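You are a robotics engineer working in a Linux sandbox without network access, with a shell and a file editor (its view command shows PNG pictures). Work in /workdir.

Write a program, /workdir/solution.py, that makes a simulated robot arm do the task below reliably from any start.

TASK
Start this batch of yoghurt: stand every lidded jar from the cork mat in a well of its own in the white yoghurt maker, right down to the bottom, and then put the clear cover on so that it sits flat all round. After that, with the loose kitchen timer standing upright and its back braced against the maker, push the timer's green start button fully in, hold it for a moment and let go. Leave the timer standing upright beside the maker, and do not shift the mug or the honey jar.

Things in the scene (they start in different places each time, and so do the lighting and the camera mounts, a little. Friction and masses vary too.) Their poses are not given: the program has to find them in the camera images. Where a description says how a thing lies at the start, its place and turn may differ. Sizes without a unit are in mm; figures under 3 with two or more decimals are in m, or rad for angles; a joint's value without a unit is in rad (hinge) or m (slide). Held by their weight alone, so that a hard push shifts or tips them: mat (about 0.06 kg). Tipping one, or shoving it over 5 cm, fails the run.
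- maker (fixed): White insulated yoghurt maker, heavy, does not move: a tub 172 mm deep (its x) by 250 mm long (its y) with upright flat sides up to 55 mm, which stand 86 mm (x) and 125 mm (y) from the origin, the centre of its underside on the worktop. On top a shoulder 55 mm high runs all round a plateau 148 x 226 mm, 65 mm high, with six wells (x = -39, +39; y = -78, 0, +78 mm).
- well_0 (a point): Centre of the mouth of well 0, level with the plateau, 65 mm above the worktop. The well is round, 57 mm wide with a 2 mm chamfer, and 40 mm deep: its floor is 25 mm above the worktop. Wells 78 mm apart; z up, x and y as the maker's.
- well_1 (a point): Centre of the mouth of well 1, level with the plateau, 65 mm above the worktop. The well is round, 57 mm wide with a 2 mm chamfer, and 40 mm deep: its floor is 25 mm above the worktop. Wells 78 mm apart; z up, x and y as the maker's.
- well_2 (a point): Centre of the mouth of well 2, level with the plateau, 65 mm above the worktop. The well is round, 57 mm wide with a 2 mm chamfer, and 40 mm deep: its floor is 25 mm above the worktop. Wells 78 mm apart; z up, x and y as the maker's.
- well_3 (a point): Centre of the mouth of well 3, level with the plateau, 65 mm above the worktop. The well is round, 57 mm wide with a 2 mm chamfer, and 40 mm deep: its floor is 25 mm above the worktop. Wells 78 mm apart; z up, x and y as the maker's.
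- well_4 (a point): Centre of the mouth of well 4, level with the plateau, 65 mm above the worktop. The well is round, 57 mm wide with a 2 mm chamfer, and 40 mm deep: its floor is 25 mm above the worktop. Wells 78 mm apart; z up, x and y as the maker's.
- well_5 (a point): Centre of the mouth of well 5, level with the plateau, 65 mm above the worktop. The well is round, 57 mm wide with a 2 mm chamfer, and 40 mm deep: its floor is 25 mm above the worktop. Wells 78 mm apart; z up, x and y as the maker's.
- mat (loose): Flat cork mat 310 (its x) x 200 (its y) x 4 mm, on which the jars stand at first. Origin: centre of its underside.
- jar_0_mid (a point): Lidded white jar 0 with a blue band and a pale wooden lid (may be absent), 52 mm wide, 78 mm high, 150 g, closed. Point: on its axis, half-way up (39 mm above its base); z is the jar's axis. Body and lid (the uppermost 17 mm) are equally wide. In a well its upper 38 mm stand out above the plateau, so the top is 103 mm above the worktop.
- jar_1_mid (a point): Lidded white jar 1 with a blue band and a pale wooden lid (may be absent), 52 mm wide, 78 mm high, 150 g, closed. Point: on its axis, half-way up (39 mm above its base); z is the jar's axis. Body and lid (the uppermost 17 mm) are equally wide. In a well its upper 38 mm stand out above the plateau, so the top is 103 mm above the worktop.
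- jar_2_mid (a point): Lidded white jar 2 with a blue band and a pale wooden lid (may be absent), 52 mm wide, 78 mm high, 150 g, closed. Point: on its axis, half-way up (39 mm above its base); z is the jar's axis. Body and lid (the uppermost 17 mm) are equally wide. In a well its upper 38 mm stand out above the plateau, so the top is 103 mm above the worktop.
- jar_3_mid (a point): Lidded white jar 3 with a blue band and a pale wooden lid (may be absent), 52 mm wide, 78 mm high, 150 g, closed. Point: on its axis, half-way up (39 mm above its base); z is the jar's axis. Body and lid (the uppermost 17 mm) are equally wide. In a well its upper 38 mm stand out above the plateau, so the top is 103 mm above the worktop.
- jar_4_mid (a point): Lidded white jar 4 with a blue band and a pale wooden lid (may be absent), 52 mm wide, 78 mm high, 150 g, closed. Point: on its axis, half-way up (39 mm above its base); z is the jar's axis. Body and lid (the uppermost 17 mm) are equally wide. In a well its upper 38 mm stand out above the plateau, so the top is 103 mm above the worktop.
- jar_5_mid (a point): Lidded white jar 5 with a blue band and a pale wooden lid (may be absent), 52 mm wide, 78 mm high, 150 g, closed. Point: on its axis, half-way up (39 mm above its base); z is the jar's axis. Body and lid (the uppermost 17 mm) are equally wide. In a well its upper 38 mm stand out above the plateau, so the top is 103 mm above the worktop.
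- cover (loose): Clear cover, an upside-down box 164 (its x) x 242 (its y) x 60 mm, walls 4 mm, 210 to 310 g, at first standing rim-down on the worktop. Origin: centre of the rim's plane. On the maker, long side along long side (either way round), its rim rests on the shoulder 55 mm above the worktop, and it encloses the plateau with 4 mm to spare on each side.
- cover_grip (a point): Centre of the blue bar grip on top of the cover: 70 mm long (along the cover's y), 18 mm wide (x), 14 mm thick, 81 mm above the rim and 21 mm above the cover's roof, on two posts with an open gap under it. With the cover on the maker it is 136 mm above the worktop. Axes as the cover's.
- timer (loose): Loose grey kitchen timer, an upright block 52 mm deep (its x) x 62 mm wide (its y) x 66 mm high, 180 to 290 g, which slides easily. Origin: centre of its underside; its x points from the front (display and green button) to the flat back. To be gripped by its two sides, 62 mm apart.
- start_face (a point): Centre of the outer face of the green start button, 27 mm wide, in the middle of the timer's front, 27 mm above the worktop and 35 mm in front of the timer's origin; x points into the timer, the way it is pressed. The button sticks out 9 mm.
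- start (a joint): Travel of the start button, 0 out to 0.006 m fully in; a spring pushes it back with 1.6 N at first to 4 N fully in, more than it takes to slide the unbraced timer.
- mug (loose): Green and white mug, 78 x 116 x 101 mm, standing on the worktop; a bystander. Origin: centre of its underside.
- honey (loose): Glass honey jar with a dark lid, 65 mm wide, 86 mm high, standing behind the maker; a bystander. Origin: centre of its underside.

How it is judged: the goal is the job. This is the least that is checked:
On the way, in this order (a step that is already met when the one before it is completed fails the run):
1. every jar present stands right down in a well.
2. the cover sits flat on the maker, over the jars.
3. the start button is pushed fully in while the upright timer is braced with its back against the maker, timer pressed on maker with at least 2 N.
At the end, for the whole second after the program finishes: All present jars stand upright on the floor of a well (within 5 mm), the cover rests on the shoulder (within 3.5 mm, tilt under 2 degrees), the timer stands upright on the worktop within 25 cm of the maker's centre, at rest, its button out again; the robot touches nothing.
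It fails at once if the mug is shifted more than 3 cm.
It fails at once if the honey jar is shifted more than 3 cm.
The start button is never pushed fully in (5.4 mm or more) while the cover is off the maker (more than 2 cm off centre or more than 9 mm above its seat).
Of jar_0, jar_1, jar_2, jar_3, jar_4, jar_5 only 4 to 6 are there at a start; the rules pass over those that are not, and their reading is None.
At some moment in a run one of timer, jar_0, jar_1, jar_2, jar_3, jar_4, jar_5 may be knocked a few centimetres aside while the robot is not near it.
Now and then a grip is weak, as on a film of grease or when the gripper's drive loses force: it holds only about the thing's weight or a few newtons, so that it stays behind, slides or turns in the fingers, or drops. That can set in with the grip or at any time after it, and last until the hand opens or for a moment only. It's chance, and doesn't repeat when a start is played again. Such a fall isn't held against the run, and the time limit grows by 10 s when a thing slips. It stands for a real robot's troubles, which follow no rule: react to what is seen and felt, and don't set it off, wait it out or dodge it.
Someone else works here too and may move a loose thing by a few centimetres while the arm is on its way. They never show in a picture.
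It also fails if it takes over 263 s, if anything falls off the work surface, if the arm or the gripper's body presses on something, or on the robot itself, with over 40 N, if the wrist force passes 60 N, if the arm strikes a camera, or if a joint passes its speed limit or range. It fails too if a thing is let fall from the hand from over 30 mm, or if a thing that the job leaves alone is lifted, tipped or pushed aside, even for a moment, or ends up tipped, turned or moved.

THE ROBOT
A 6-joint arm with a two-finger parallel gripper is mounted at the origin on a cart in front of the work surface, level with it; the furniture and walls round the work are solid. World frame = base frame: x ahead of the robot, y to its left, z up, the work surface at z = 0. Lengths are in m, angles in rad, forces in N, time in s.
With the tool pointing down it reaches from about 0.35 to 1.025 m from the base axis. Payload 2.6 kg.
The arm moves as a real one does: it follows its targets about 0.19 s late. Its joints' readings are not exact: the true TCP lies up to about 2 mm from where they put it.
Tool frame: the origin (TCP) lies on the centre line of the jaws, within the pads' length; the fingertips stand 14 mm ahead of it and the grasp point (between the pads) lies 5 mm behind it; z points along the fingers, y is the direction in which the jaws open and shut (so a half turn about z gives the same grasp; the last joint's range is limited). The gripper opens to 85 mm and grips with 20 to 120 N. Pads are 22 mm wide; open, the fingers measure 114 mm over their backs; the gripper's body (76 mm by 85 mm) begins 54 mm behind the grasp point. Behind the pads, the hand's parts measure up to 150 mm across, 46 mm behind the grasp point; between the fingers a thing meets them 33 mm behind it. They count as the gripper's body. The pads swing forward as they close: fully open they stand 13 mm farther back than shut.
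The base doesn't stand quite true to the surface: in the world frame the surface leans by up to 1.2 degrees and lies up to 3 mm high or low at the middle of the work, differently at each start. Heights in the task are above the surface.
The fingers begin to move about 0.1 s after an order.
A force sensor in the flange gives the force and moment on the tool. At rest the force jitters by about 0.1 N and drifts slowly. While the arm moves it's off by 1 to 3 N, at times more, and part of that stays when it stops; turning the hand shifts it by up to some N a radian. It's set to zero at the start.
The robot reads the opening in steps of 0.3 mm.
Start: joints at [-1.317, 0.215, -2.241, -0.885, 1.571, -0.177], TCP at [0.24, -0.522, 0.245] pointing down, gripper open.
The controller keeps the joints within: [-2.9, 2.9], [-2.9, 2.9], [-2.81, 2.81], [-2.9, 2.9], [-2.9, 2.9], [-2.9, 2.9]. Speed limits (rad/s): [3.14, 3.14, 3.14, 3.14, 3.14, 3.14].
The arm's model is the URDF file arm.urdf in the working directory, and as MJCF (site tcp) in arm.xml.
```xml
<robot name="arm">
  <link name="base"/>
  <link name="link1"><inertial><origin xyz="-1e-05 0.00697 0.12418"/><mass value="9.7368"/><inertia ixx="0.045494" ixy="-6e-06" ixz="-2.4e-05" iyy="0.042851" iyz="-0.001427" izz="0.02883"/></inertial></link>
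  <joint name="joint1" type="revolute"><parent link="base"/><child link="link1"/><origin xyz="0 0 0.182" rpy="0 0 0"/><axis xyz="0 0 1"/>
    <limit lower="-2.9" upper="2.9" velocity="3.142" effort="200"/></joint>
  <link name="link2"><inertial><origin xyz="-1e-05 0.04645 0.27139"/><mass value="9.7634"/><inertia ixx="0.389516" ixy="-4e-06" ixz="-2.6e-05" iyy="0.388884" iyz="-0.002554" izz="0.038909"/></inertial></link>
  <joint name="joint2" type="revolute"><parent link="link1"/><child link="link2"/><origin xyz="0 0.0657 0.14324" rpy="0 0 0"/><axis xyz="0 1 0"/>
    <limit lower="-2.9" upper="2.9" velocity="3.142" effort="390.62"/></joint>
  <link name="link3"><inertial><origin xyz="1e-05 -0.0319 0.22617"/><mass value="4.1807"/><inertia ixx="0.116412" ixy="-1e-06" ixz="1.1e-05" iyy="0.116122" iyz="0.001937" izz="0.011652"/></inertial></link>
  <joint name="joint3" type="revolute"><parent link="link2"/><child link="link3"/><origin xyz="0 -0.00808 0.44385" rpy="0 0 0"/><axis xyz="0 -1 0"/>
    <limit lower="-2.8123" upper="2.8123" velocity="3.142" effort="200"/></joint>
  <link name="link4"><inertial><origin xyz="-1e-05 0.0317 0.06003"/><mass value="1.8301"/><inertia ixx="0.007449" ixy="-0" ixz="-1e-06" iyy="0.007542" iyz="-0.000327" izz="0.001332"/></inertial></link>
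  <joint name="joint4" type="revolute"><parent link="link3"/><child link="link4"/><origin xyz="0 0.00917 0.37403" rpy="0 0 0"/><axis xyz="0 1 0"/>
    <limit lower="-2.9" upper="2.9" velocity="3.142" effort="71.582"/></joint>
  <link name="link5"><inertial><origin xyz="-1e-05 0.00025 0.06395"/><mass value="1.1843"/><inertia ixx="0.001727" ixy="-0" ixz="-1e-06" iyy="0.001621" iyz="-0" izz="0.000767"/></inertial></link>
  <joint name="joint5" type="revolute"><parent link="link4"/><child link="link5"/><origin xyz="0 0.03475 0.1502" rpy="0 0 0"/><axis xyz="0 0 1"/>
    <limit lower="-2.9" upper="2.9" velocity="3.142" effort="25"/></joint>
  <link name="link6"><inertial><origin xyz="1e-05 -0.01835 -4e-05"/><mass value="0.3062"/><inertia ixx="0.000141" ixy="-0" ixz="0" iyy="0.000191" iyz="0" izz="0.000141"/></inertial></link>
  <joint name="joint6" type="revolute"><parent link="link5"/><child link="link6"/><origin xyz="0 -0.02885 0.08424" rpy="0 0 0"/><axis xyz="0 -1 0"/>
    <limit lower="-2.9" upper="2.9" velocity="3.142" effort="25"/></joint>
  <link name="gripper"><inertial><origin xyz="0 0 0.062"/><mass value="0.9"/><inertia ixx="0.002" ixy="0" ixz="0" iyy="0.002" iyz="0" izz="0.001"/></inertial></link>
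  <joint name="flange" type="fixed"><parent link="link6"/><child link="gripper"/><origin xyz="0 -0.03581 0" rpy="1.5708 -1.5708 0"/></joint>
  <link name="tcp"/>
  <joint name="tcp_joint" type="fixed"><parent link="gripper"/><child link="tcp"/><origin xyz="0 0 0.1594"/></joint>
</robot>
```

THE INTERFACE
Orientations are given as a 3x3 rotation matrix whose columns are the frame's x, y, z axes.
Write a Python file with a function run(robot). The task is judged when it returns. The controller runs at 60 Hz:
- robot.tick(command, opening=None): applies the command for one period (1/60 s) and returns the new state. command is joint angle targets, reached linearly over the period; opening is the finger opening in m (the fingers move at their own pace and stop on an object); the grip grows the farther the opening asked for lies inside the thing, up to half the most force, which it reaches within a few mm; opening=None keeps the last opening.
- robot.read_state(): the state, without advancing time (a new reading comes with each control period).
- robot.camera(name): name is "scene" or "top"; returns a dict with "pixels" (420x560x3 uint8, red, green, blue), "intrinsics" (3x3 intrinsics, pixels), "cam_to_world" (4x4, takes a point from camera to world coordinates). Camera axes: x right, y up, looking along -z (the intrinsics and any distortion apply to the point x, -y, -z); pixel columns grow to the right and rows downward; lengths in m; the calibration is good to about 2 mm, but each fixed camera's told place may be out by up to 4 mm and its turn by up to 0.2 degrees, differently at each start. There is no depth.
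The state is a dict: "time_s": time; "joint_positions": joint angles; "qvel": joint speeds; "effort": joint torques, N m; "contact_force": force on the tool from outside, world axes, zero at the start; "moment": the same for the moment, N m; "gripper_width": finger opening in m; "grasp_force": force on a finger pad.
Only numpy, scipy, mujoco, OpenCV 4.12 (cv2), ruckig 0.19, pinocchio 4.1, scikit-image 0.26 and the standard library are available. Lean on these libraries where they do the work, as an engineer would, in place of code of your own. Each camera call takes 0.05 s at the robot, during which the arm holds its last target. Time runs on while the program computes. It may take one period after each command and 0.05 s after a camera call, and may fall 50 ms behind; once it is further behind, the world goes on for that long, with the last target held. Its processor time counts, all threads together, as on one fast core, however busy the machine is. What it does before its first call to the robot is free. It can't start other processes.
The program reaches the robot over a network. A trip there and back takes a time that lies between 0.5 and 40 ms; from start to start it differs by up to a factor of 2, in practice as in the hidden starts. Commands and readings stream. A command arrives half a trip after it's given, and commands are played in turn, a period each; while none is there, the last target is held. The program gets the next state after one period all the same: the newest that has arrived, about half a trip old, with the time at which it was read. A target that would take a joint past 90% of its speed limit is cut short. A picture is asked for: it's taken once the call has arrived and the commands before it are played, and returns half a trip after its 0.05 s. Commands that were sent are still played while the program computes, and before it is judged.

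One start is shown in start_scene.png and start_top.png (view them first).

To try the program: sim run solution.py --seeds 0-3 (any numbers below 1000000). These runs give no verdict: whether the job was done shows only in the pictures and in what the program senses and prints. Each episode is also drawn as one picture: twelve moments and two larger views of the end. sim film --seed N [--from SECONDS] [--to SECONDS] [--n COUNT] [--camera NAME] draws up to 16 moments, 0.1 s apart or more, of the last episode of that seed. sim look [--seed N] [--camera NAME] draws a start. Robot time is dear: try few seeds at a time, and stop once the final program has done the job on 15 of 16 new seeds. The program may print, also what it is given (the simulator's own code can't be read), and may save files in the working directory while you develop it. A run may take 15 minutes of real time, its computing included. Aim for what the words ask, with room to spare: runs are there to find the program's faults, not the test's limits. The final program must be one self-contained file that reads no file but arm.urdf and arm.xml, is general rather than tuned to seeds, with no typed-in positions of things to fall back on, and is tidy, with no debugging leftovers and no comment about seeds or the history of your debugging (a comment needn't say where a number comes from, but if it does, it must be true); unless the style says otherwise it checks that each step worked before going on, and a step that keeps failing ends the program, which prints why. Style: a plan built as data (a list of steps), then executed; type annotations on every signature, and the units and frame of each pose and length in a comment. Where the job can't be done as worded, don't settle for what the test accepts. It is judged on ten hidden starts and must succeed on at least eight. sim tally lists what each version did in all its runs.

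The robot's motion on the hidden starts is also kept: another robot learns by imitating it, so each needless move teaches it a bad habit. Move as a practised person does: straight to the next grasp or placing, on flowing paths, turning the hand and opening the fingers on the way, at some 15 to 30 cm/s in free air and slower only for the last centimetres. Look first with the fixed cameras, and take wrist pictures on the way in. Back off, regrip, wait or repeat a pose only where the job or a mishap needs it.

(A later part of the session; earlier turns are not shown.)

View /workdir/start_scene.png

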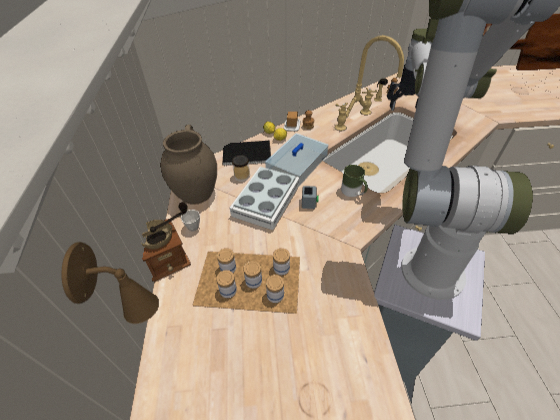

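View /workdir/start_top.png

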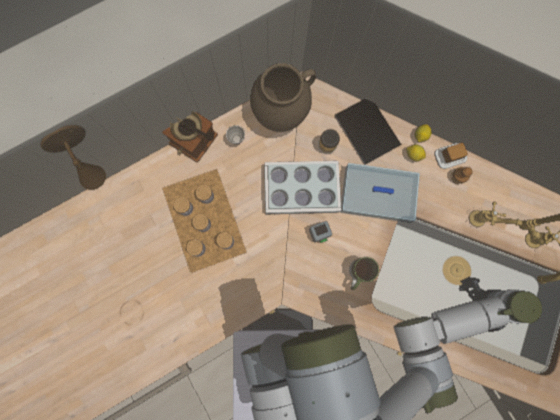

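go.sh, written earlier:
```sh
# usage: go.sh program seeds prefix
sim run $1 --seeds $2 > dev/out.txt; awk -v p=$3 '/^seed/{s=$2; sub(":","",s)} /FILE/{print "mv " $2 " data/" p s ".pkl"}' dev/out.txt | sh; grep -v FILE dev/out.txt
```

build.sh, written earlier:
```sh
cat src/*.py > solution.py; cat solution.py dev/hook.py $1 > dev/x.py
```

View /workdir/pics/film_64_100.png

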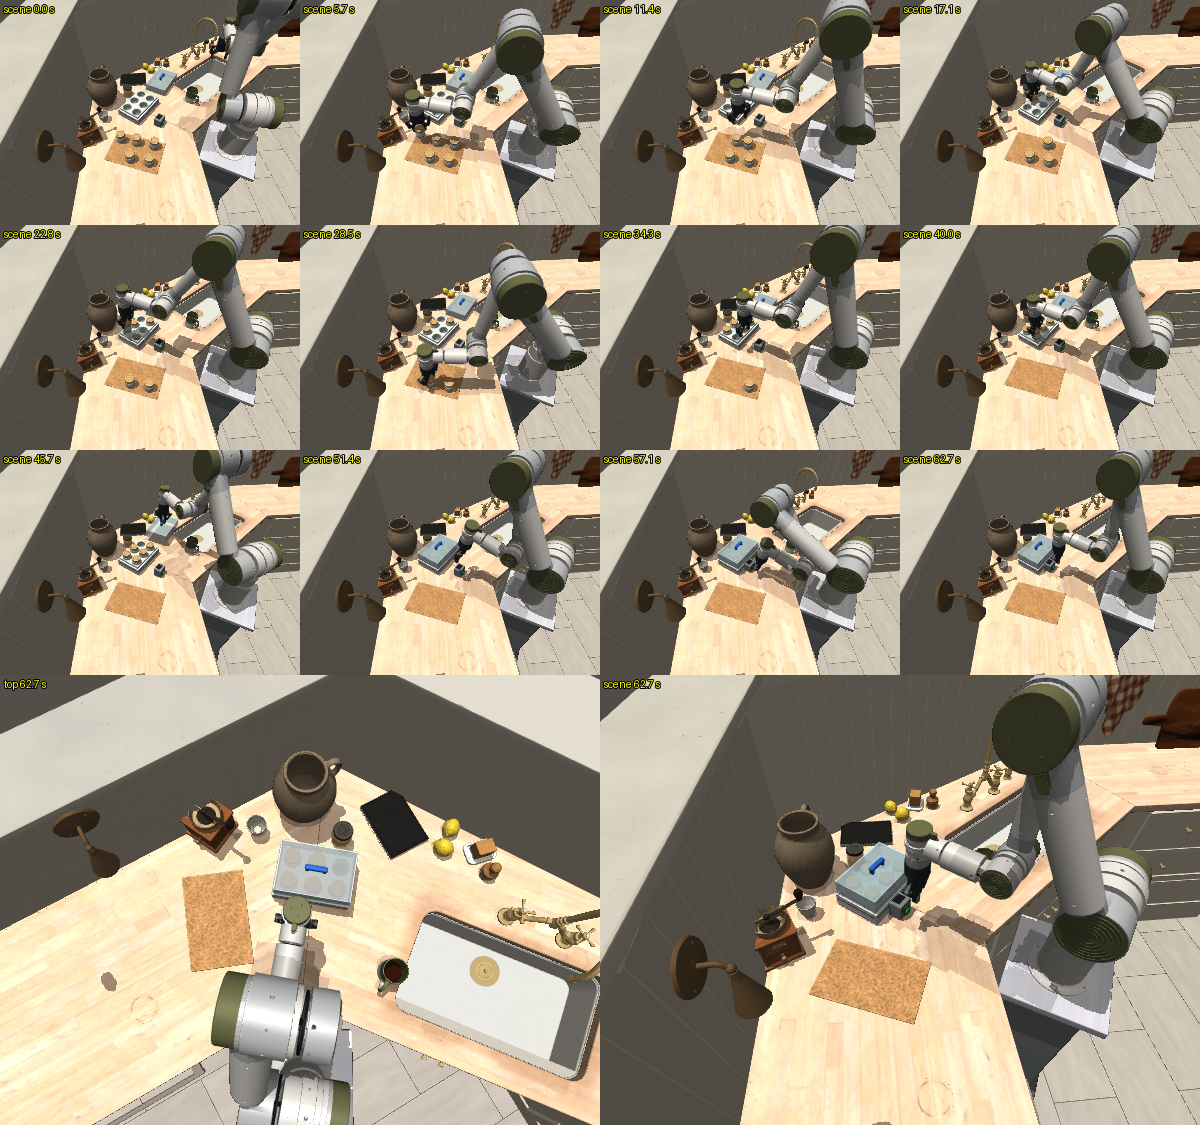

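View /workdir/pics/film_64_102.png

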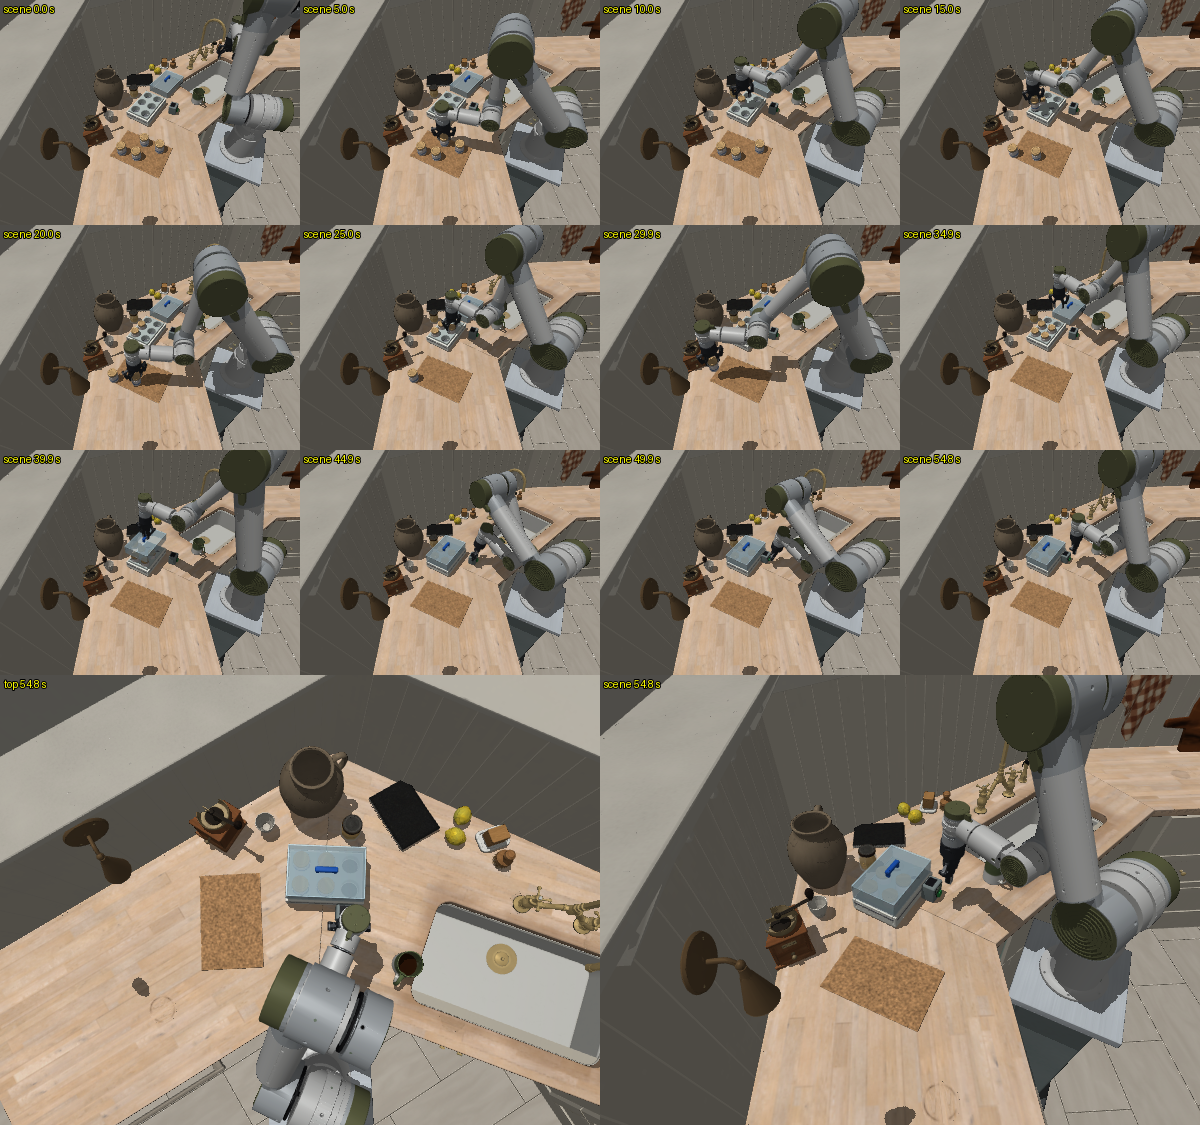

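```bash
cd /workdir && python - <<'EOF'
import ast,re
s=open('solution.py').read(); t=ast.parse(s)
for n in ast.walk(t):
    if isinstance(n,ast.FunctionDef):
        if n.returns is None or any(a.annotation is None and a.arg!='self' for a in n.args.args): print('ann',n.name)
        if not ast.get_docstring(n) and n.name!='__init__': print('doc',n.name)
        if len(re.findall(r'\b'+n.name+r'\b',s))<2: print('unused',n.name)
for c in set(re.findall(r'\b[A-Z][A-Z_]{2,}\b',s)):
    if len(re.findall(r'\b'+c+r'\b',s))<2: print('const',c)
EOF
grep -n -i "seed\|debug\|todo" solution.py; grep -n -B3 "^# ------" solution.py | head -40; sim run solution.py --seeds 200-203
```

```text
const TM_CCORR
const BORDER_REPLICATE
const INTER_LINEAR
51-    """A step did not work; the text says what was seen or felt."""
52-
53-
54:# ---------------------------------------------------------------- geometry
--
167-                     for i, j in product((-1, 0, 1), repeat=2) if j or (i and z > 0.055)])
168-
169-
170:# ---------------------------------------------------------------- vision
--
615-    return corrected(least_squares(misfit, np.zeros(15), max_nfev=12).x * expected)
616-
617-
618:# ---------------------------------------------------------------- the arm
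--
847-        self.touching = False
848-
849-
850:# ---------------------------------------------------------------- the kitchen
--
1054-        return bool((np.abs(Solid(self.maker, MAKER_HALF, SHOULDER).distance(back)) < 0.004).all())
1055-
1056-
1057:# ---------------------------------------------------------------- the job
--
1463-        self.started = True
1464-
1465-
1466:# ---------------------------------------------------------------- the plan
seed 200: ran (59.39 s, 0.21 s of it while the program computed)
  peaks (forces smoothed over 0.04 s; joint_speed as a share of its limit): {'wrist_N': 21.08, 'joint_speed': 0.6}
  printed:
    load jar 1: the thing slipped from the hand
    load jar 4: the thing slipped from the hand
    The yoghurt maker is loaded, covered and started.
seed 201: ran (54.02 s, 0.21 s of it while the program computed)
  peaks (forces smoothed over 0.04 s; joint_speed as a share of its limit): {'wrist_N': 31.19, 'joint_speed': 0.59}; upsets: ['jar_1 knocked at 10.1 s']
  printed:
    The yoghurt maker is loaded, covered and started.
seed 202: ran (70.36 s, 0.26 s of it while the program computed)
  peaks (forces smoothed over 0.04 s; joint_speed as a share of its limit): {'wrist_N': 17.24, 'joint_speed': 0.41}; upsets: ['jar_0 knocked at 34.0 s']
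  printed:
    The yoghurt maker is loaded, covered and started.
seed 203: ran (87.5 s, 0.34 s of it while the program computed)
  peaks (forces smoothed over 0.04 s; joint_speed as a share of its limit): {'wrist_N': 32.03, 'joint_speed': 0.61}; upsets: ['jar_5 knocked at 13.7 s', 'cover was moved 23 mm at 65.5 s']
  printed:
    load jar 6: the fingers did not close on the thing
    brace the timer: the timer does not meet the maker
    The yoghurt maker is loaded, covered and started.
seed 200 drawn, picture: /workdir/pics/film_68_200.png
seed 201 drawn, picture: /workdir/pics/film_68_201.png
seed 202 drawn, picture: /workdir/pics/film_68_202.png
seed 203 drawn, picture: /workdir/pics/film_68_203.png
4 run
```

View /workdir/pics/film_68_203.png

```bash
cd /workdir && sh dev/go.sh dev/x.py 203 v
```

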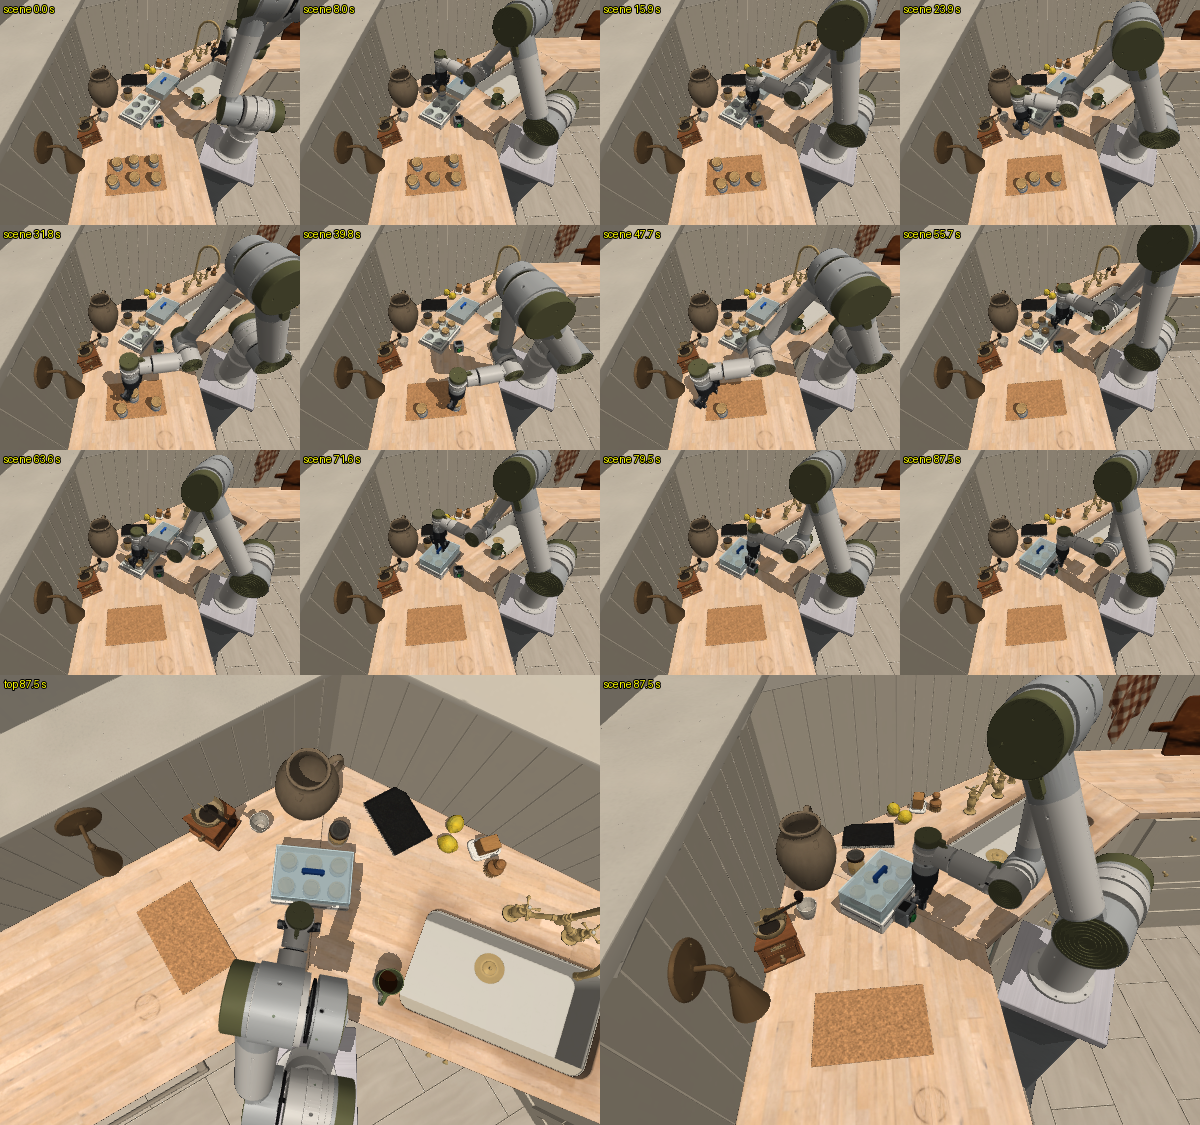

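```text
seed 203: ran (84.61 s, 0.42 s of it while the program computed)
  peaks (forces smoothed over 0.04 s; joint_speed as a share of its limit): {'wrist_N': 26.4, 'joint_speed': 0.61}; upsets: ['jar_5 knocked at 13.7 s', 'cover was moved 23 mm at 65.6 s']
  printed:
    0.0 jars 6 tilt [-0.1 -0.4] maker [616.8 -20.6]
    9.9 e-1.1@-21 seat True [ 0.7 -0.3  2.1] 
    18.3 e0.9@-6 seat True [ 0.5 -0.1  2.3] 
    26.8 e0.2@-6 seat True [ 0.7 -0.1  1.5] 
    35.5 e0.5@-6 seat True [0.2 0.1 1.7] 
    44.0 e0.0@-6 seat True [ 0.8 -0.   3. ] 
    46.4   unseen track_jars
    47.2   unseen track_jars
    51.4 load jar 6: the fingers did not close on the thing
    55.4   survey True [4, 2, 1, 0, 3] (454 479 4|0 0 0)
    63.3 e-0.3@-21 seat True [ 0.1 -0.1  1.3] 
    65.6   moved track_cover [ 584.8 -336. ] [-11.2  19. ] -1 deg hand dist 54
    71.4 seat True [ 1.  -0.1 -0.3] 
    71.6   timer (-155 26 0|-49 -0 0) grip (-8 -0 50|0 -11 0) 3 (-112 26 0|0 -0 0)
    81.8 press: peak 17 N, 1.53 s over 7 N, button felt at 6.5
    83.2 The yoghurt maker is loaded, covered and started.
seed 203 drawn, picture: /workdir/pics/film_69_203.png
1 run
```

```bash
cd /workdir && cat dev/lib.py dev/shots.py; python - <<'EOF'
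import pickle,numpy as np
np.set_printoptions(precision=3,suppress=True)
L,S=pickle.load(open('data/v203.pkl','rb'))
EV=S[-1]
k=pickle.loads(EV[0][1]); print(np.array(k['jars'])[:,:3]); print(np.array(k['mat_places'])[:,:3])
for e in EV:
    if e[0]=='grasp': print(e[1],e[4][:4])
print([ (round(s[0],1),s[1]) for s in S[:-1]])
print([l[3][:3] for l in L if abs(l[1]['time_s']-50)<.01])
EOF
python dev/shots.py v203:0 v203:44 v203:46.4
```

View /workdir/dev/z.png

```text
import pickle,sys,os,time
exec(open('/workdir/solution.py').read())
np.set_printoptions(precision=3,suppress=True,linewidth=200)
class Fake:
    def __init__(s,d): s.d=d
    def camera(s,n): return s.d[n]
    def read_state(s): return s.d['state']
def load(f):
    L,S=pickle.load(open(f'/workdir/data/{f}.pkl','rb')); S=S[:-1]
    R=Fake({'top':S[0][2],'scene':S[1][2],'state':L[0][1]}); return Kitchen(R),L,S,R
def view(K,shot): return View(K.cameras[shot[1]],shot[2]['pixels'].astype(np.float32))
import pickle,cv2,numpy as np,sys
# args: file:time ...
ims=[]
for a in sys.argv[1:]:
    f,t=a.split(':'); L,S=pickle.load(open(f'data/{f}.pkl','rb')); S=S[:-1]
    for tt,n,d in S:
        if abs(tt-float(t))<.12:
            box=d['pixels'][105:345,140:420] if n=='scene' else d['pixels'][100:340,150:430]
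            im=cv2.resize(box[...,::-1],None,fx=2.2,fy=2.2,interpolation=cv2.INTER_CUBIC); cv2.putText(im,f'{f} {tt:.1f}',(5,25),0,.8,(0,0,255),2); ims.append(im)
while len(ims)%3: ims.append(ims[0]*0)
cv2.imwrite('dev/z.png',np.vstack([np.hstack(ims[i:i+3]) for i in range(0,len(ims),3)]))
[[0.369 0.292 0.004]
 [0.464 0.344 0.004]
 [0.536 0.395 0.004]
 [0.502 0.484 0.004]
 [0.415 0.423 0.004]
 [0.318 0.376 0.004]]
[[0.369 0.292 0.004]
 [0.464 0.344 0.004]
 [0.536 0.395 0.004]
 [0.502 0.484 0.004]
 [0.415 0.423 0.004]
 [0.318 0.376 0.004]]
5.3833 [ 0.464  0.344  0.063 -0.358]
14.0083 [ 0.369  0.291  0.063 -0.097]
22.4667 [ 0.536  0.395  0.063 -0.097]
31.0333 [ 0.415  0.423  0.063 -0.097]
39.5417 [ 0.317  0.376  0.063 -0.097]
58.925 [ 0.455  0.479  0.063 -0.358]
67.4833 [ 0.574 -0.317  0.081 -1.734]
74.4667 [ 0.46   0.027  0.051 -0.955]
[(0.0, 'top'), (0.0, 'scene'), (3.9, 'scene'), (10.1, 'scene'), (12.4, 'scene'), (18.5, 'scene'), (20.9, 'scene'), (27.0, 'scene'), (29.5, 'scene'), (35.7, 'scene'), (38.0, 'scene'), (44.2, 'scene'), (46.4, 'scene'), (47.2, 'scene'), (52.7, 'scene'), (55.4, 'top'), (55.4, 'scene'), (57.5, 'scene'), (63.5, 'scene'), (63.5, 'top'), (65.6, 'scene'), (71.6, 'scene'), (72.8, 'scene')]
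[array([0.5  , 0.484, 0.082])]
```

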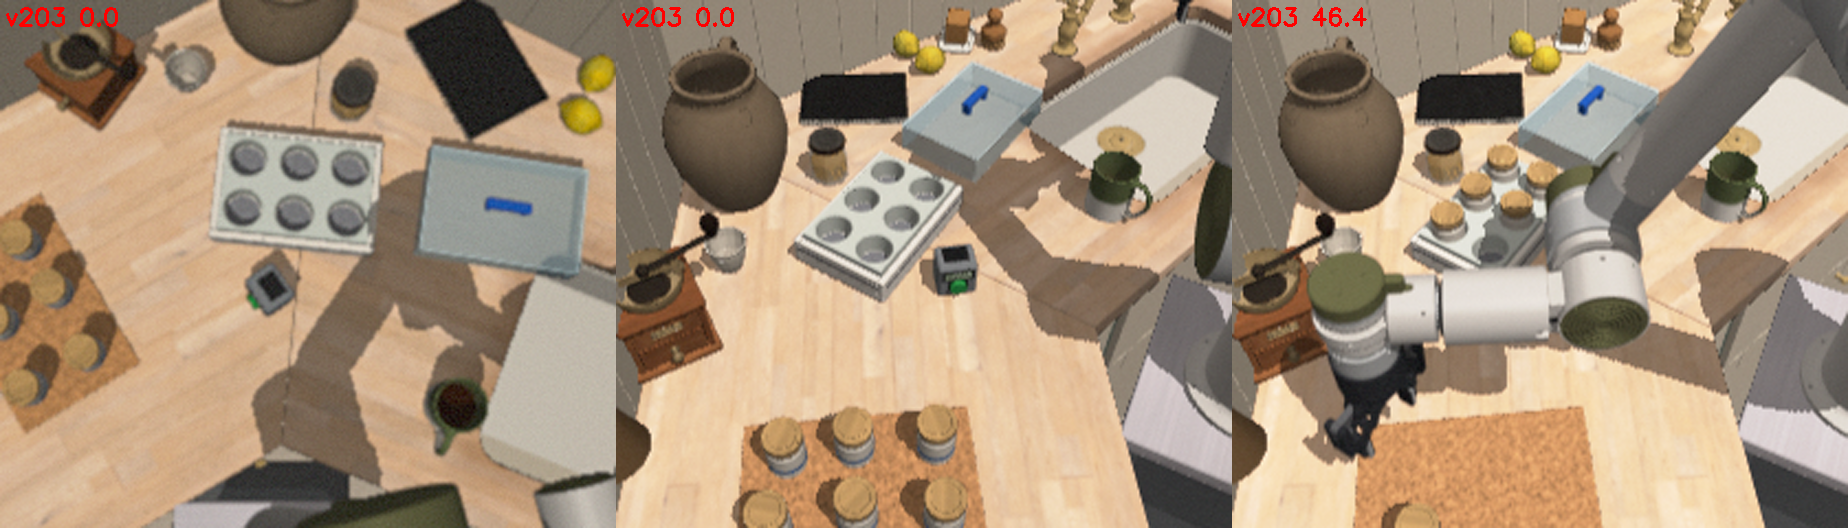

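```bash
cd /workdir && cat > dev/t20.py <<'EOF'
exec(open('dev/lib.py').read())
K,L,S,R=load('v203')
jar=K.jars[3]
ims=[]
for s in S:
    if s[1]=='scene' and s[0]<56:
        v=view(K,s)
        print('%.1f'%s[0],'%.2f'%fit([v],jar,jar_model,SLIDE,(2,1.5))[1],'true %.2f'%fit([v],pose_at((.454,.479,.004)),jar_model,SLIDE,(2,1.5))[1],[(p[:2].round(3).tolist(),round(q,2)) for p,q in find_jars(v,jar,(.07,.07),jar[2])])
        c=v.camera.project(np.array([.454,.479,.04])).astype(int)
        ims.append(cv2.resize(s[2]['pixels'][c[1]-35:c[1]+35,c[0]-35:c[0]+35,::-1],None,fx=4,fy=4))
cv2.imwrite('dev/z.png',np.vstack([np.hstack(ims[i:i+5]) for i in (0,5,10)]))
EOF
python dev/t20.py
```

View /workdir/dev/z.png

```text
0.0 0.88 true 0.20 [([0.502, 0.484], 0.88), ([0.436, 0.499], 0.14)]
3.9 0.90 true 0.14 [([0.502, 0.484], 0.9)]
10.1 0.89 true 0.17 [([0.502, 0.484], 0.89)]
12.4 0.89 true 0.18 [([0.502, 0.484], 0.89)]
18.5 0.09 true 0.85 []
20.9 0.08 true 0.86 []
27.0 0.08 true 0.84 []
29.5 0.08 true 0.84 []
35.7 0.09 true 0.86 []
38.0 0.07 true 0.84 []
44.2 0.10 true 0.83 []
46.4 0.09 true 0.82 []
47.2 0.09 true 0.84 []
52.7 0.08 true 0.82 []
55.4 0.06 true 0.83 []
```

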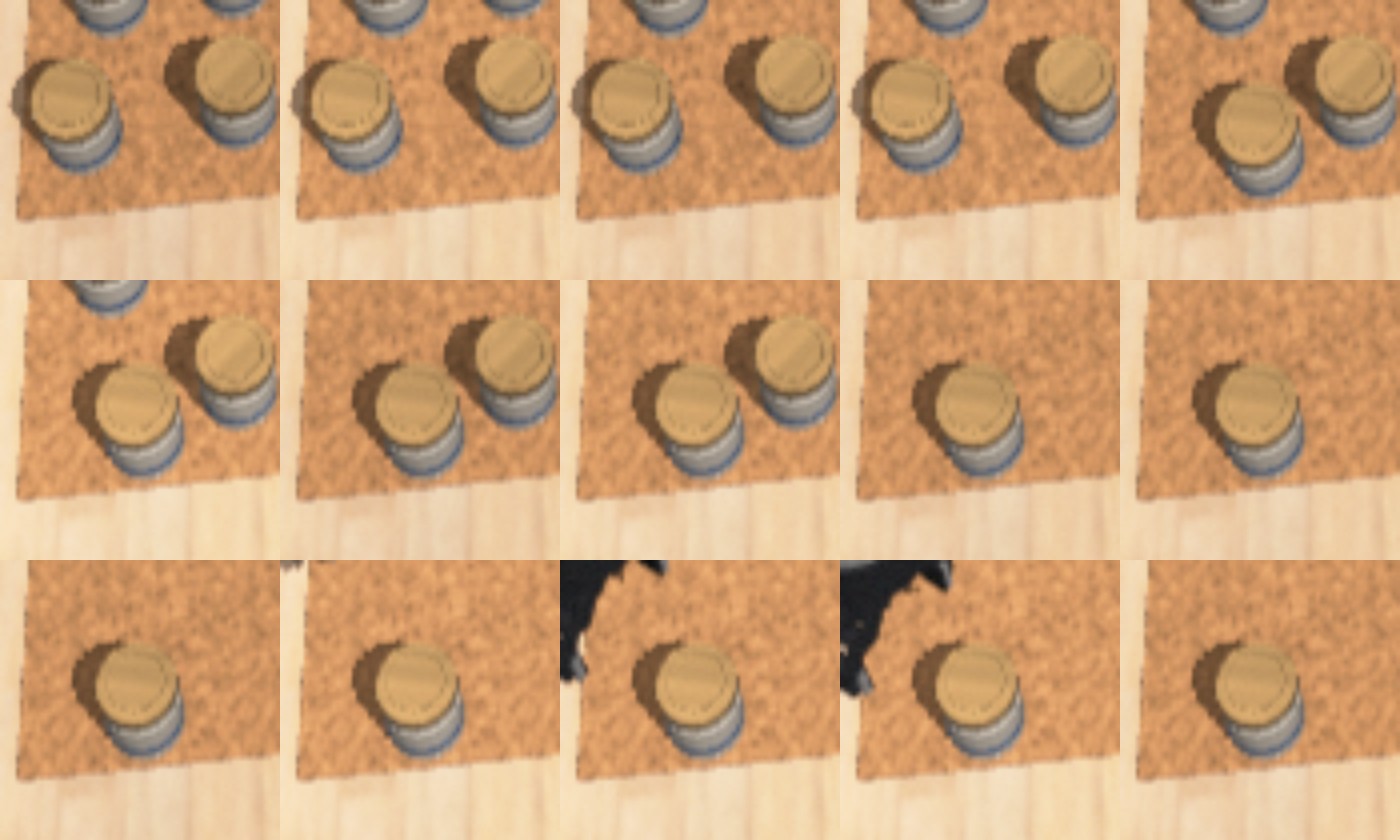

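```bash
cd /workdir && cat > dev/t21.py <<'EOF'
exec(open('dev/lib.py').read())
def parts(view,centre,half,z):
    bases = grid(centre, half, 0.003, z).reshape(1,-1,3)
    pre=(warmth(view.colour(bases + JAR_HEIGHT * UP)) - warmth(view.colour(bases + JAR_FOOT * UP)))[0]
    bases=bases[0]
    bearings = np.arctan2(*(view.camera.eye - bases).T[1::-1])[:, None]
    front = JAR_RADIUS * heading(bearings + np.linspace(-0.8, 0.8, 5))
    lid = warmth(view.colour(bases[:, None] + 0.018 * heading(np.arange(8) * np.pi / 4) + JAR_HEIGHT * UP))
    body, band, foot = (warmth(view.colour(bases[:, None] + front + up * UP)) for up in (0.045, JAR_BAND, JAR_FOOT + 0.002))
    P=np.array([np.clip((lid - body.mean(1, keepdims=True)) / 0.25, 0, 1).mean(1),(0.25 + 0.75 * np.clip((np.minimum(body, foot) - band) / 0.08, 0, 1).mean(1)),np.clip(1.6 - lid.std(1) / 0.1, 0, 1),np.clip(1.6 - body.std(1) / 0.1, 0, 1)])
    return pre,P,bases
K,L,S,R=load('v203')
v=view(K,S[8])
pre,P,b=parts(v,(.454,.479),(.006,.006),.004)
print(pre.reshape(5,5)); print(P.prod(0).reshape(5,5)); print(P[:,12])
pre,P,b=parts(v,K.jars[3],(.07,.07),.004); i=np.argsort(-P.prod(0))[:4]; print(b[i],pre[i],P[:,i])
rows=[]
for i in range(40):
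    d=pickle.load(open(f'data/s{i}.pkl','rb')); K=Kitchen(Fake(d)); v=K.look('scene')
    for j in K.jars:
        w=[]
        for dx,dy in product((0,.001,.002),repeat=2):
            pre,P,b=parts(v,j[:2]+(dx,dy),(.009,.009),.004); w.append((P.prod(0)*(pre>.2)).max())
        pre,P,b=parts(v,j[:2],(0,0),.004)
        rows.append((min(w),i,*j[:2],pre[0],*P[:,0]))
print(np.array(sorted(rows))[:15])
EOF
python dev/t21.py
```

```text
[[ 0.155  0.335  0.437  0.476  0.513]
 [ 0.001  0.048  0.083  0.337  0.513]
 [ 0.008 -0.001  0.006  0.108  0.355]
 [-0.018 -0.005  0.001  0.008  0.141]
 [-0.003 -0.014 -0.002 -0.003  0.053]]
[[0.    0.    0.    0.    0.196]
 [0.    0.089 0.55  0.25  0.224]
 [0.414 0.55  0.85  0.676 0.079]
 [0.249 0.4   1.    0.836 0.18 ]
 [0.192 0.25  0.424 0.55  0.   ]]
[1.   0.85 1.   1.  ]
[[0.456 0.48  0.004]
 [0.456 0.477 0.004]
 [0.456 0.483 0.004]
 [0.453 0.48  0.004]] [ 0.019 -0.001  0.092  0.039] [[1.    1.    1.    1.   ]
 [1.    0.747 0.7   0.604]
 [1.    1.    1.    1.   ]
 [1.    1.    1.    1.   ]]
[[ 0.341 22.     0.331  0.387  0.058  1.     0.929  1.     1.   ]
 [ 0.4   21.     0.381  0.41   0.024  1.     1.     1.     1.   ]
 [ 0.435 31.     0.375  0.368  0.105  1.     0.849  1.     1.   ]
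 [ 0.484 38.     0.325  0.38  -0.051  1.     1.     1.     1.   ]
 [ 0.506 37.     0.423  0.389  0.146  1.     0.862  1.     1.   ]
 [ 0.527 24.     0.323  0.375 -0.063  1.     1.     1.     1.   ]
 [ 0.55  26.     0.547  0.134  0.549  1.     0.4    1.     1.   ]
 [ 0.591  4.     0.424  0.167  0.365  1.     0.55   1.     1.   ]
 [ 0.598 39.     0.414  0.394  0.102  1.     0.988  1.     1.   ]
 [ 0.654  5.     0.571  0.218  0.357  1.     0.55   1.     1.   ]
 [ 0.679 18.     0.378  0.354  0.227  1.     0.899  1.     1.   ]
 [ 0.689 31.     0.417  0.289  0.291  1.     0.772  1.     1.   ]
 [ 0.694 31.     0.498  0.381  0.336  1.     0.772  1.     1.   ]
 [ 0.7    6.     0.629  0.19   0.375  1.     0.7    1.     1.   ]
 [ 0.7   33.     0.513  0.233  0.457  1.     0.7    1.     1.   ]]
```

```bash
cd /workdir && cat > dev/e11.py <<'EOF'
import sys; sys.path.insert(0,'dev')
from sub import sub
sub('src/2_vision.py','''    bases = bases[warmth(view.colour(bases + JAR_HEIGHT * UP)) - warmth(view.colour(bases + JAR_FOOT * UP)) > 0.2]
    if not len(bases):
        return []
    bearings = np.arctan2(*(view.camera.eye - bases).T[1::-1])[:, None]
''','''    bearings = np.arctan2(view.camera.eye[1] - bases[..., 1], view.camera.eye[0] - bases[..., 0])
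    near_bands = bases + JAR_RADIUS * heading(bearings) + JAR_BAND * UP
    likely = warmth(view.colour(bases + JAR_HEIGHT * UP)) - warmth(view.colour(near_bands)) > 0.25
    if not likely.any():
        return []
    bases, bearings = bases[likely], bearings[likely, None]
''')
EOF
python dev/e11.py; sh dev/build.sh
python - <<'EOF'
s=open('dev/t21.py').read()
s=s.replace("warmth(view.colour(bases + JAR_FOOT * UP)))[0]","warmth(view.colour(bases + JAR_BAND * UP+JAR_RADIUS*heading(np.arctan2(view.camera.eye[1] - bases[..., 1], view.camera.eye[0] - bases[..., 0])))))[0]").replace('pre>.2','pre>.25')
s=s.replace("K=Kitchen(Fake(d));","t=time.time(); K=Kitchen(Fake(d)); N.append((len(K.jars),round(time.time()-t,2)));").replace("rows=[]","rows=[];N=[]")
s+="\nprint(N); print(np.array(rows)[:,4].min(), np.array(rows)[:,2:4].max(0), v.camera.eye)"
open('dev/t21.py','w').write(s)
EOF
python dev/t21.py | tail -18; python dev/t20.py
```

```text
 [0.833 0.875 1.    0.962]]
[[ 0.183  5.     0.571  0.219  0.001  1.     0.55   1.     1.   ]
 [ 0.245  4.     0.424  0.167  0.076  1.     0.55   1.     1.   ]
 [ 0.689 31.     0.417  0.289  0.353  1.     0.772  1.     1.   ]
 [ 0.694 31.     0.498  0.381  0.358  1.     0.772  1.     1.   ]
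 [ 0.7    6.     0.629  0.19   0.547  1.     0.7    1.     1.   ]
 [ 0.7   33.     0.513  0.233  0.267  1.     0.7    1.     1.   ]
 [ 0.708 28.     0.548  0.227  0.382  1.     0.626  1.     1.   ]
 [ 0.745 18.     0.378  0.354  0.522  1.     0.899  1.     1.   ]
 [ 0.745 31.     0.375  0.368  0.41   1.     0.849  1.     1.   ]
 [ 0.749 37.     0.365  0.322  0.445  1.     0.843  1.     1.   ]
 [ 0.763 31.     0.595  0.352  0.404  1.     0.801  1.     1.   ]
 [ 0.769 31.     0.504  0.299  0.39   1.     0.813  1.     1.   ]
 [ 0.778 28.     0.628  0.236  0.568  1.     0.747  1.     1.   ]
 [ 0.782 28.     0.43   0.192  0.45   1.     0.811  1.     1.   ]
 [ 0.787 37.     0.423  0.389  0.459  1.     0.862  1.     1.   ]]
[(6, 0.43), (5, 0.41), (6, 0.43), (4, 0.4), (6, 0.42), (4, 0.41), (6, 0.39), (5, 0.38), (4, 0.39), (4, 0.42), (5, 0.4), (4, 0.42), (5, 0.43), (4, 0.4), (4, 0.38), (4, 0.4), (4, 0.39), (5, 0.45), (4, 0.47), (6, 0.51), (4, 0.48), (5, 0.48), (5, 0.46), (6, 0.47), (4, 0.43), (4, 0.49), (5, 0.48), (5, 0.48), (6, 0.5), (4, 0.48), (4, 0.47), (5, 0.45), (5, 0.47), (5, 0.46), (5, 0.46), (4, 0.52), (5, 0.48), (6, 0.47), (5, 0.49), (6, 0.46)]
0.0010291635990142822 [0.633 0.475] [0.19  0.707 0.947]
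0.0 0.82 true 0.20 [([0.464, 0.343], 0.82), ([0.536, 0.395], 0.84)]
3.9 0.82 true 0.14 [([0.464, 0.343], 0.82), ([0.536, 0.395], 0.85)]
10.1 0.07 true 0.17 [([0.536, 0.395], 0.83)]
12.4 0.07 true 0.18 [([0.536, 0.395], 0.83)]
18.5 0.08 true 0.85 [([0.537, 0.395], 0.84)]
20.9 0.07 true 0.86 [([0.537, 0.395], 0.84)]
27.0 0.08 true 0.84 []
29.5 0.12 true 0.84 []
35.7 0.07 true 0.86 []
38.0 0.08 true 0.84 []
44.2 0.08 true 0.83 []
46.4 0.07 true 0.82 []
47.2 0.07 true 0.84 []
52.7 0.10 true 0.82 []
55.4 0.07 true 0.83 []
```

```bash
cd /workdir && cat > dev/e12.py <<'EOF'
import sys; sys.path.insert(0,'dev')
from sub import sub
sub('src/2_vision.py','''    near_bands = bases + JAR_RADIUS * heading(bearings) + JAR_BAND * UP
    likely = warmth(view.colour(bases + JAR_HEIGHT * UP)) - warmth(view.colour(near_bands)) > 0.25
''','''    near_sides = bases + JAR_RADIUS * heading(bearings) + JAR_BODY * UP
    likely = warmth(view.colour(bases + JAR_HEIGHT * UP)) - warmth(view.colour(near_sides)) > 0.18
''','for up in (0.045, JAR_BAND,','for up in (JAR_BODY, JAR_BAND,')
sub('src/1_head.py','''JAR_FOOT, JAR_BAND, JAR_LID, JAR_BRIM = 0.0085, 0.0235, 0.0675, 0.078  # heights of its edges in pictures''',
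'''JAR_FOOT, JAR_BAND, JAR_BODY, JAR_LID, JAR_BRIM = 0.0085, 0.0235, 0.045, 0.0675, 0.078  # heights in pictures''')
sub('dev/t21.py','bases + JAR_BAND * UP+JAR','bases + JAR_BODY * UP+JAR','pre>.25','pre>.18')
sub('dev/t20.py','jar=K.jars[3]','jar=min(K.jars,key=lambda j:apart(j,np.array([.5,.484])))')
EOF
python dev/e12.py; sh dev/build.sh; python dev/t21.py | tail -17; python dev/t20.py
cat > dev/t22.py <<'EOF'
exec(open('dev/lib.py').read())
ims=[]
for i in range(40):
    d=pickle.load(open(f'data/s{i}.pkl','rb')); K=Kitchen(Fake(d)); v=K.look('scene'); im=d['scene']['pixels'][...,::-1].copy()
    c=v.camera.project(np.mean(K.jars,0)[:3]+.04*UP).astype(int); im=cv2.resize(im,None,fx=1.5,fy=1.5)
    for j in K.jars: cv2.circle(im,tuple((1.5*v.camera.project(j[:3]+.078*UP)).astype(int).tolist()),3,(0,0,255),-1)
    c=(c*1.5).astype(int); ims.append(im[c[1]-100:c[1]+100,c[0]-115:c[0]+115])
cv2.imwrite('dev/z.png',np.vstack([np.hstack(ims[i:i+8]) for i in range(0,40,8)]))
EOF
python dev/t22.py
```

View /workdir/dev/z.png

```text
[[ 0.55  26.     0.547  0.134  0.544  1.     0.4    1.     1.   ]
 [ 0.591  4.     0.424  0.167  0.363  1.     0.55   1.     1.   ]
 [ 0.654  5.     0.571  0.218  0.357  1.     0.55   1.     1.   ]
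 [ 0.689 31.     0.417  0.289  0.294  1.     0.772  1.     1.   ]
 [ 0.694 31.     0.498  0.381  0.314  1.     0.772  1.     1.   ]
 [ 0.7    6.     0.629  0.19   0.374  1.     0.7    1.     1.   ]
 [ 0.7   33.     0.513  0.233  0.465  1.     0.7    1.     1.   ]
 [ 0.708 28.     0.548  0.227  0.42   1.     0.626  1.     1.   ]
 [ 0.745 18.     0.378  0.354  0.417  1.     0.899  1.     1.   ]
 [ 0.745 31.     0.375  0.368  0.313  1.     0.849  1.     1.   ]
 [ 0.749 37.     0.365  0.322  0.33   1.     0.843  1.     1.   ]
 [ 0.763 31.     0.595  0.352  0.321  1.     0.801  1.     1.   ]
 [ 0.769 31.     0.504  0.299  0.31   1.     0.813  1.     1.   ]
 [ 0.778 28.     0.628  0.236  0.433  1.     0.747  1.     1.   ]
 [ 0.782 28.     0.43   0.192  0.403  1.     0.811  1.     1.   ]]
[(6, 0.54), (5, 0.47), (6, 0.52), (4, 0.48), (6, 0.49), (4, 0.43), (6, 0.46), (5, 0.49), (4, 0.46), (4, 0.43), (5, 0.41), (4, 0.45), (5, 0.46), (4, 0.47), (4, 0.42), (4, 0.46), (4, 0.46), (5, 0.48), (4, 0.46), (6, 0.5), (4, 0.5), (5, 0.46), (5, 0.46), (6, 0.49), (4, 0.41), (4, 0.51), (6, 0.51), (5, 0.51), (6, 0.47), (4, 0.5), (4, 0.45), (5, 0.45), (5, 0.47), (5, 0.44), (5, 0.45), (4, 0.48), (5, 0.48), (6, 0.48), (5, 0.48), (6, 0.46)]
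0.2936374545097351 [0.633 0.475] [0.19  0.707 0.947]
0.0 0.88 true 0.20 [([0.502, 0.484], 0.88), ([0.437, 0.499], 0.12)]
3.9 0.90 true 0.14 [([0.502, 0.484], 0.9)]
10.1 0.89 true 0.17 [([0.502, 0.484], 0.89)]
12.4 0.89 true 0.18 [([0.502, 0.484], 0.89)]
18.5 0.09 true 0.85 [([0.456, 0.479], 0.84)]
20.9 0.08 true 0.86 [([0.456, 0.479], 0.85)]
27.0 0.08 true 0.84 [([0.456, 0.479], 0.84)]
29.5 0.08 true 0.84 [([0.456, 0.479], 0.84)]
35.7 0.09 true 0.86 [([0.456, 0.479], 0.83)]
38.0 0.07 true 0.84 [([0.456, 0.479], 0.83)]
44.2 0.10 true 0.83 [([0.456, 0.479], 0.82)]
46.4 0.09 true 0.82 [([0.456, 0.479], 0.82)]
47.2 0.09 true 0.84 [([0.456, 0.479], 0.83)]
52.7 0.08 true 0.82 [([0.456, 0.479], 0.82)]
55.4 0.06 true 0.83 [([0.456, 0.479], 0.82)]
```

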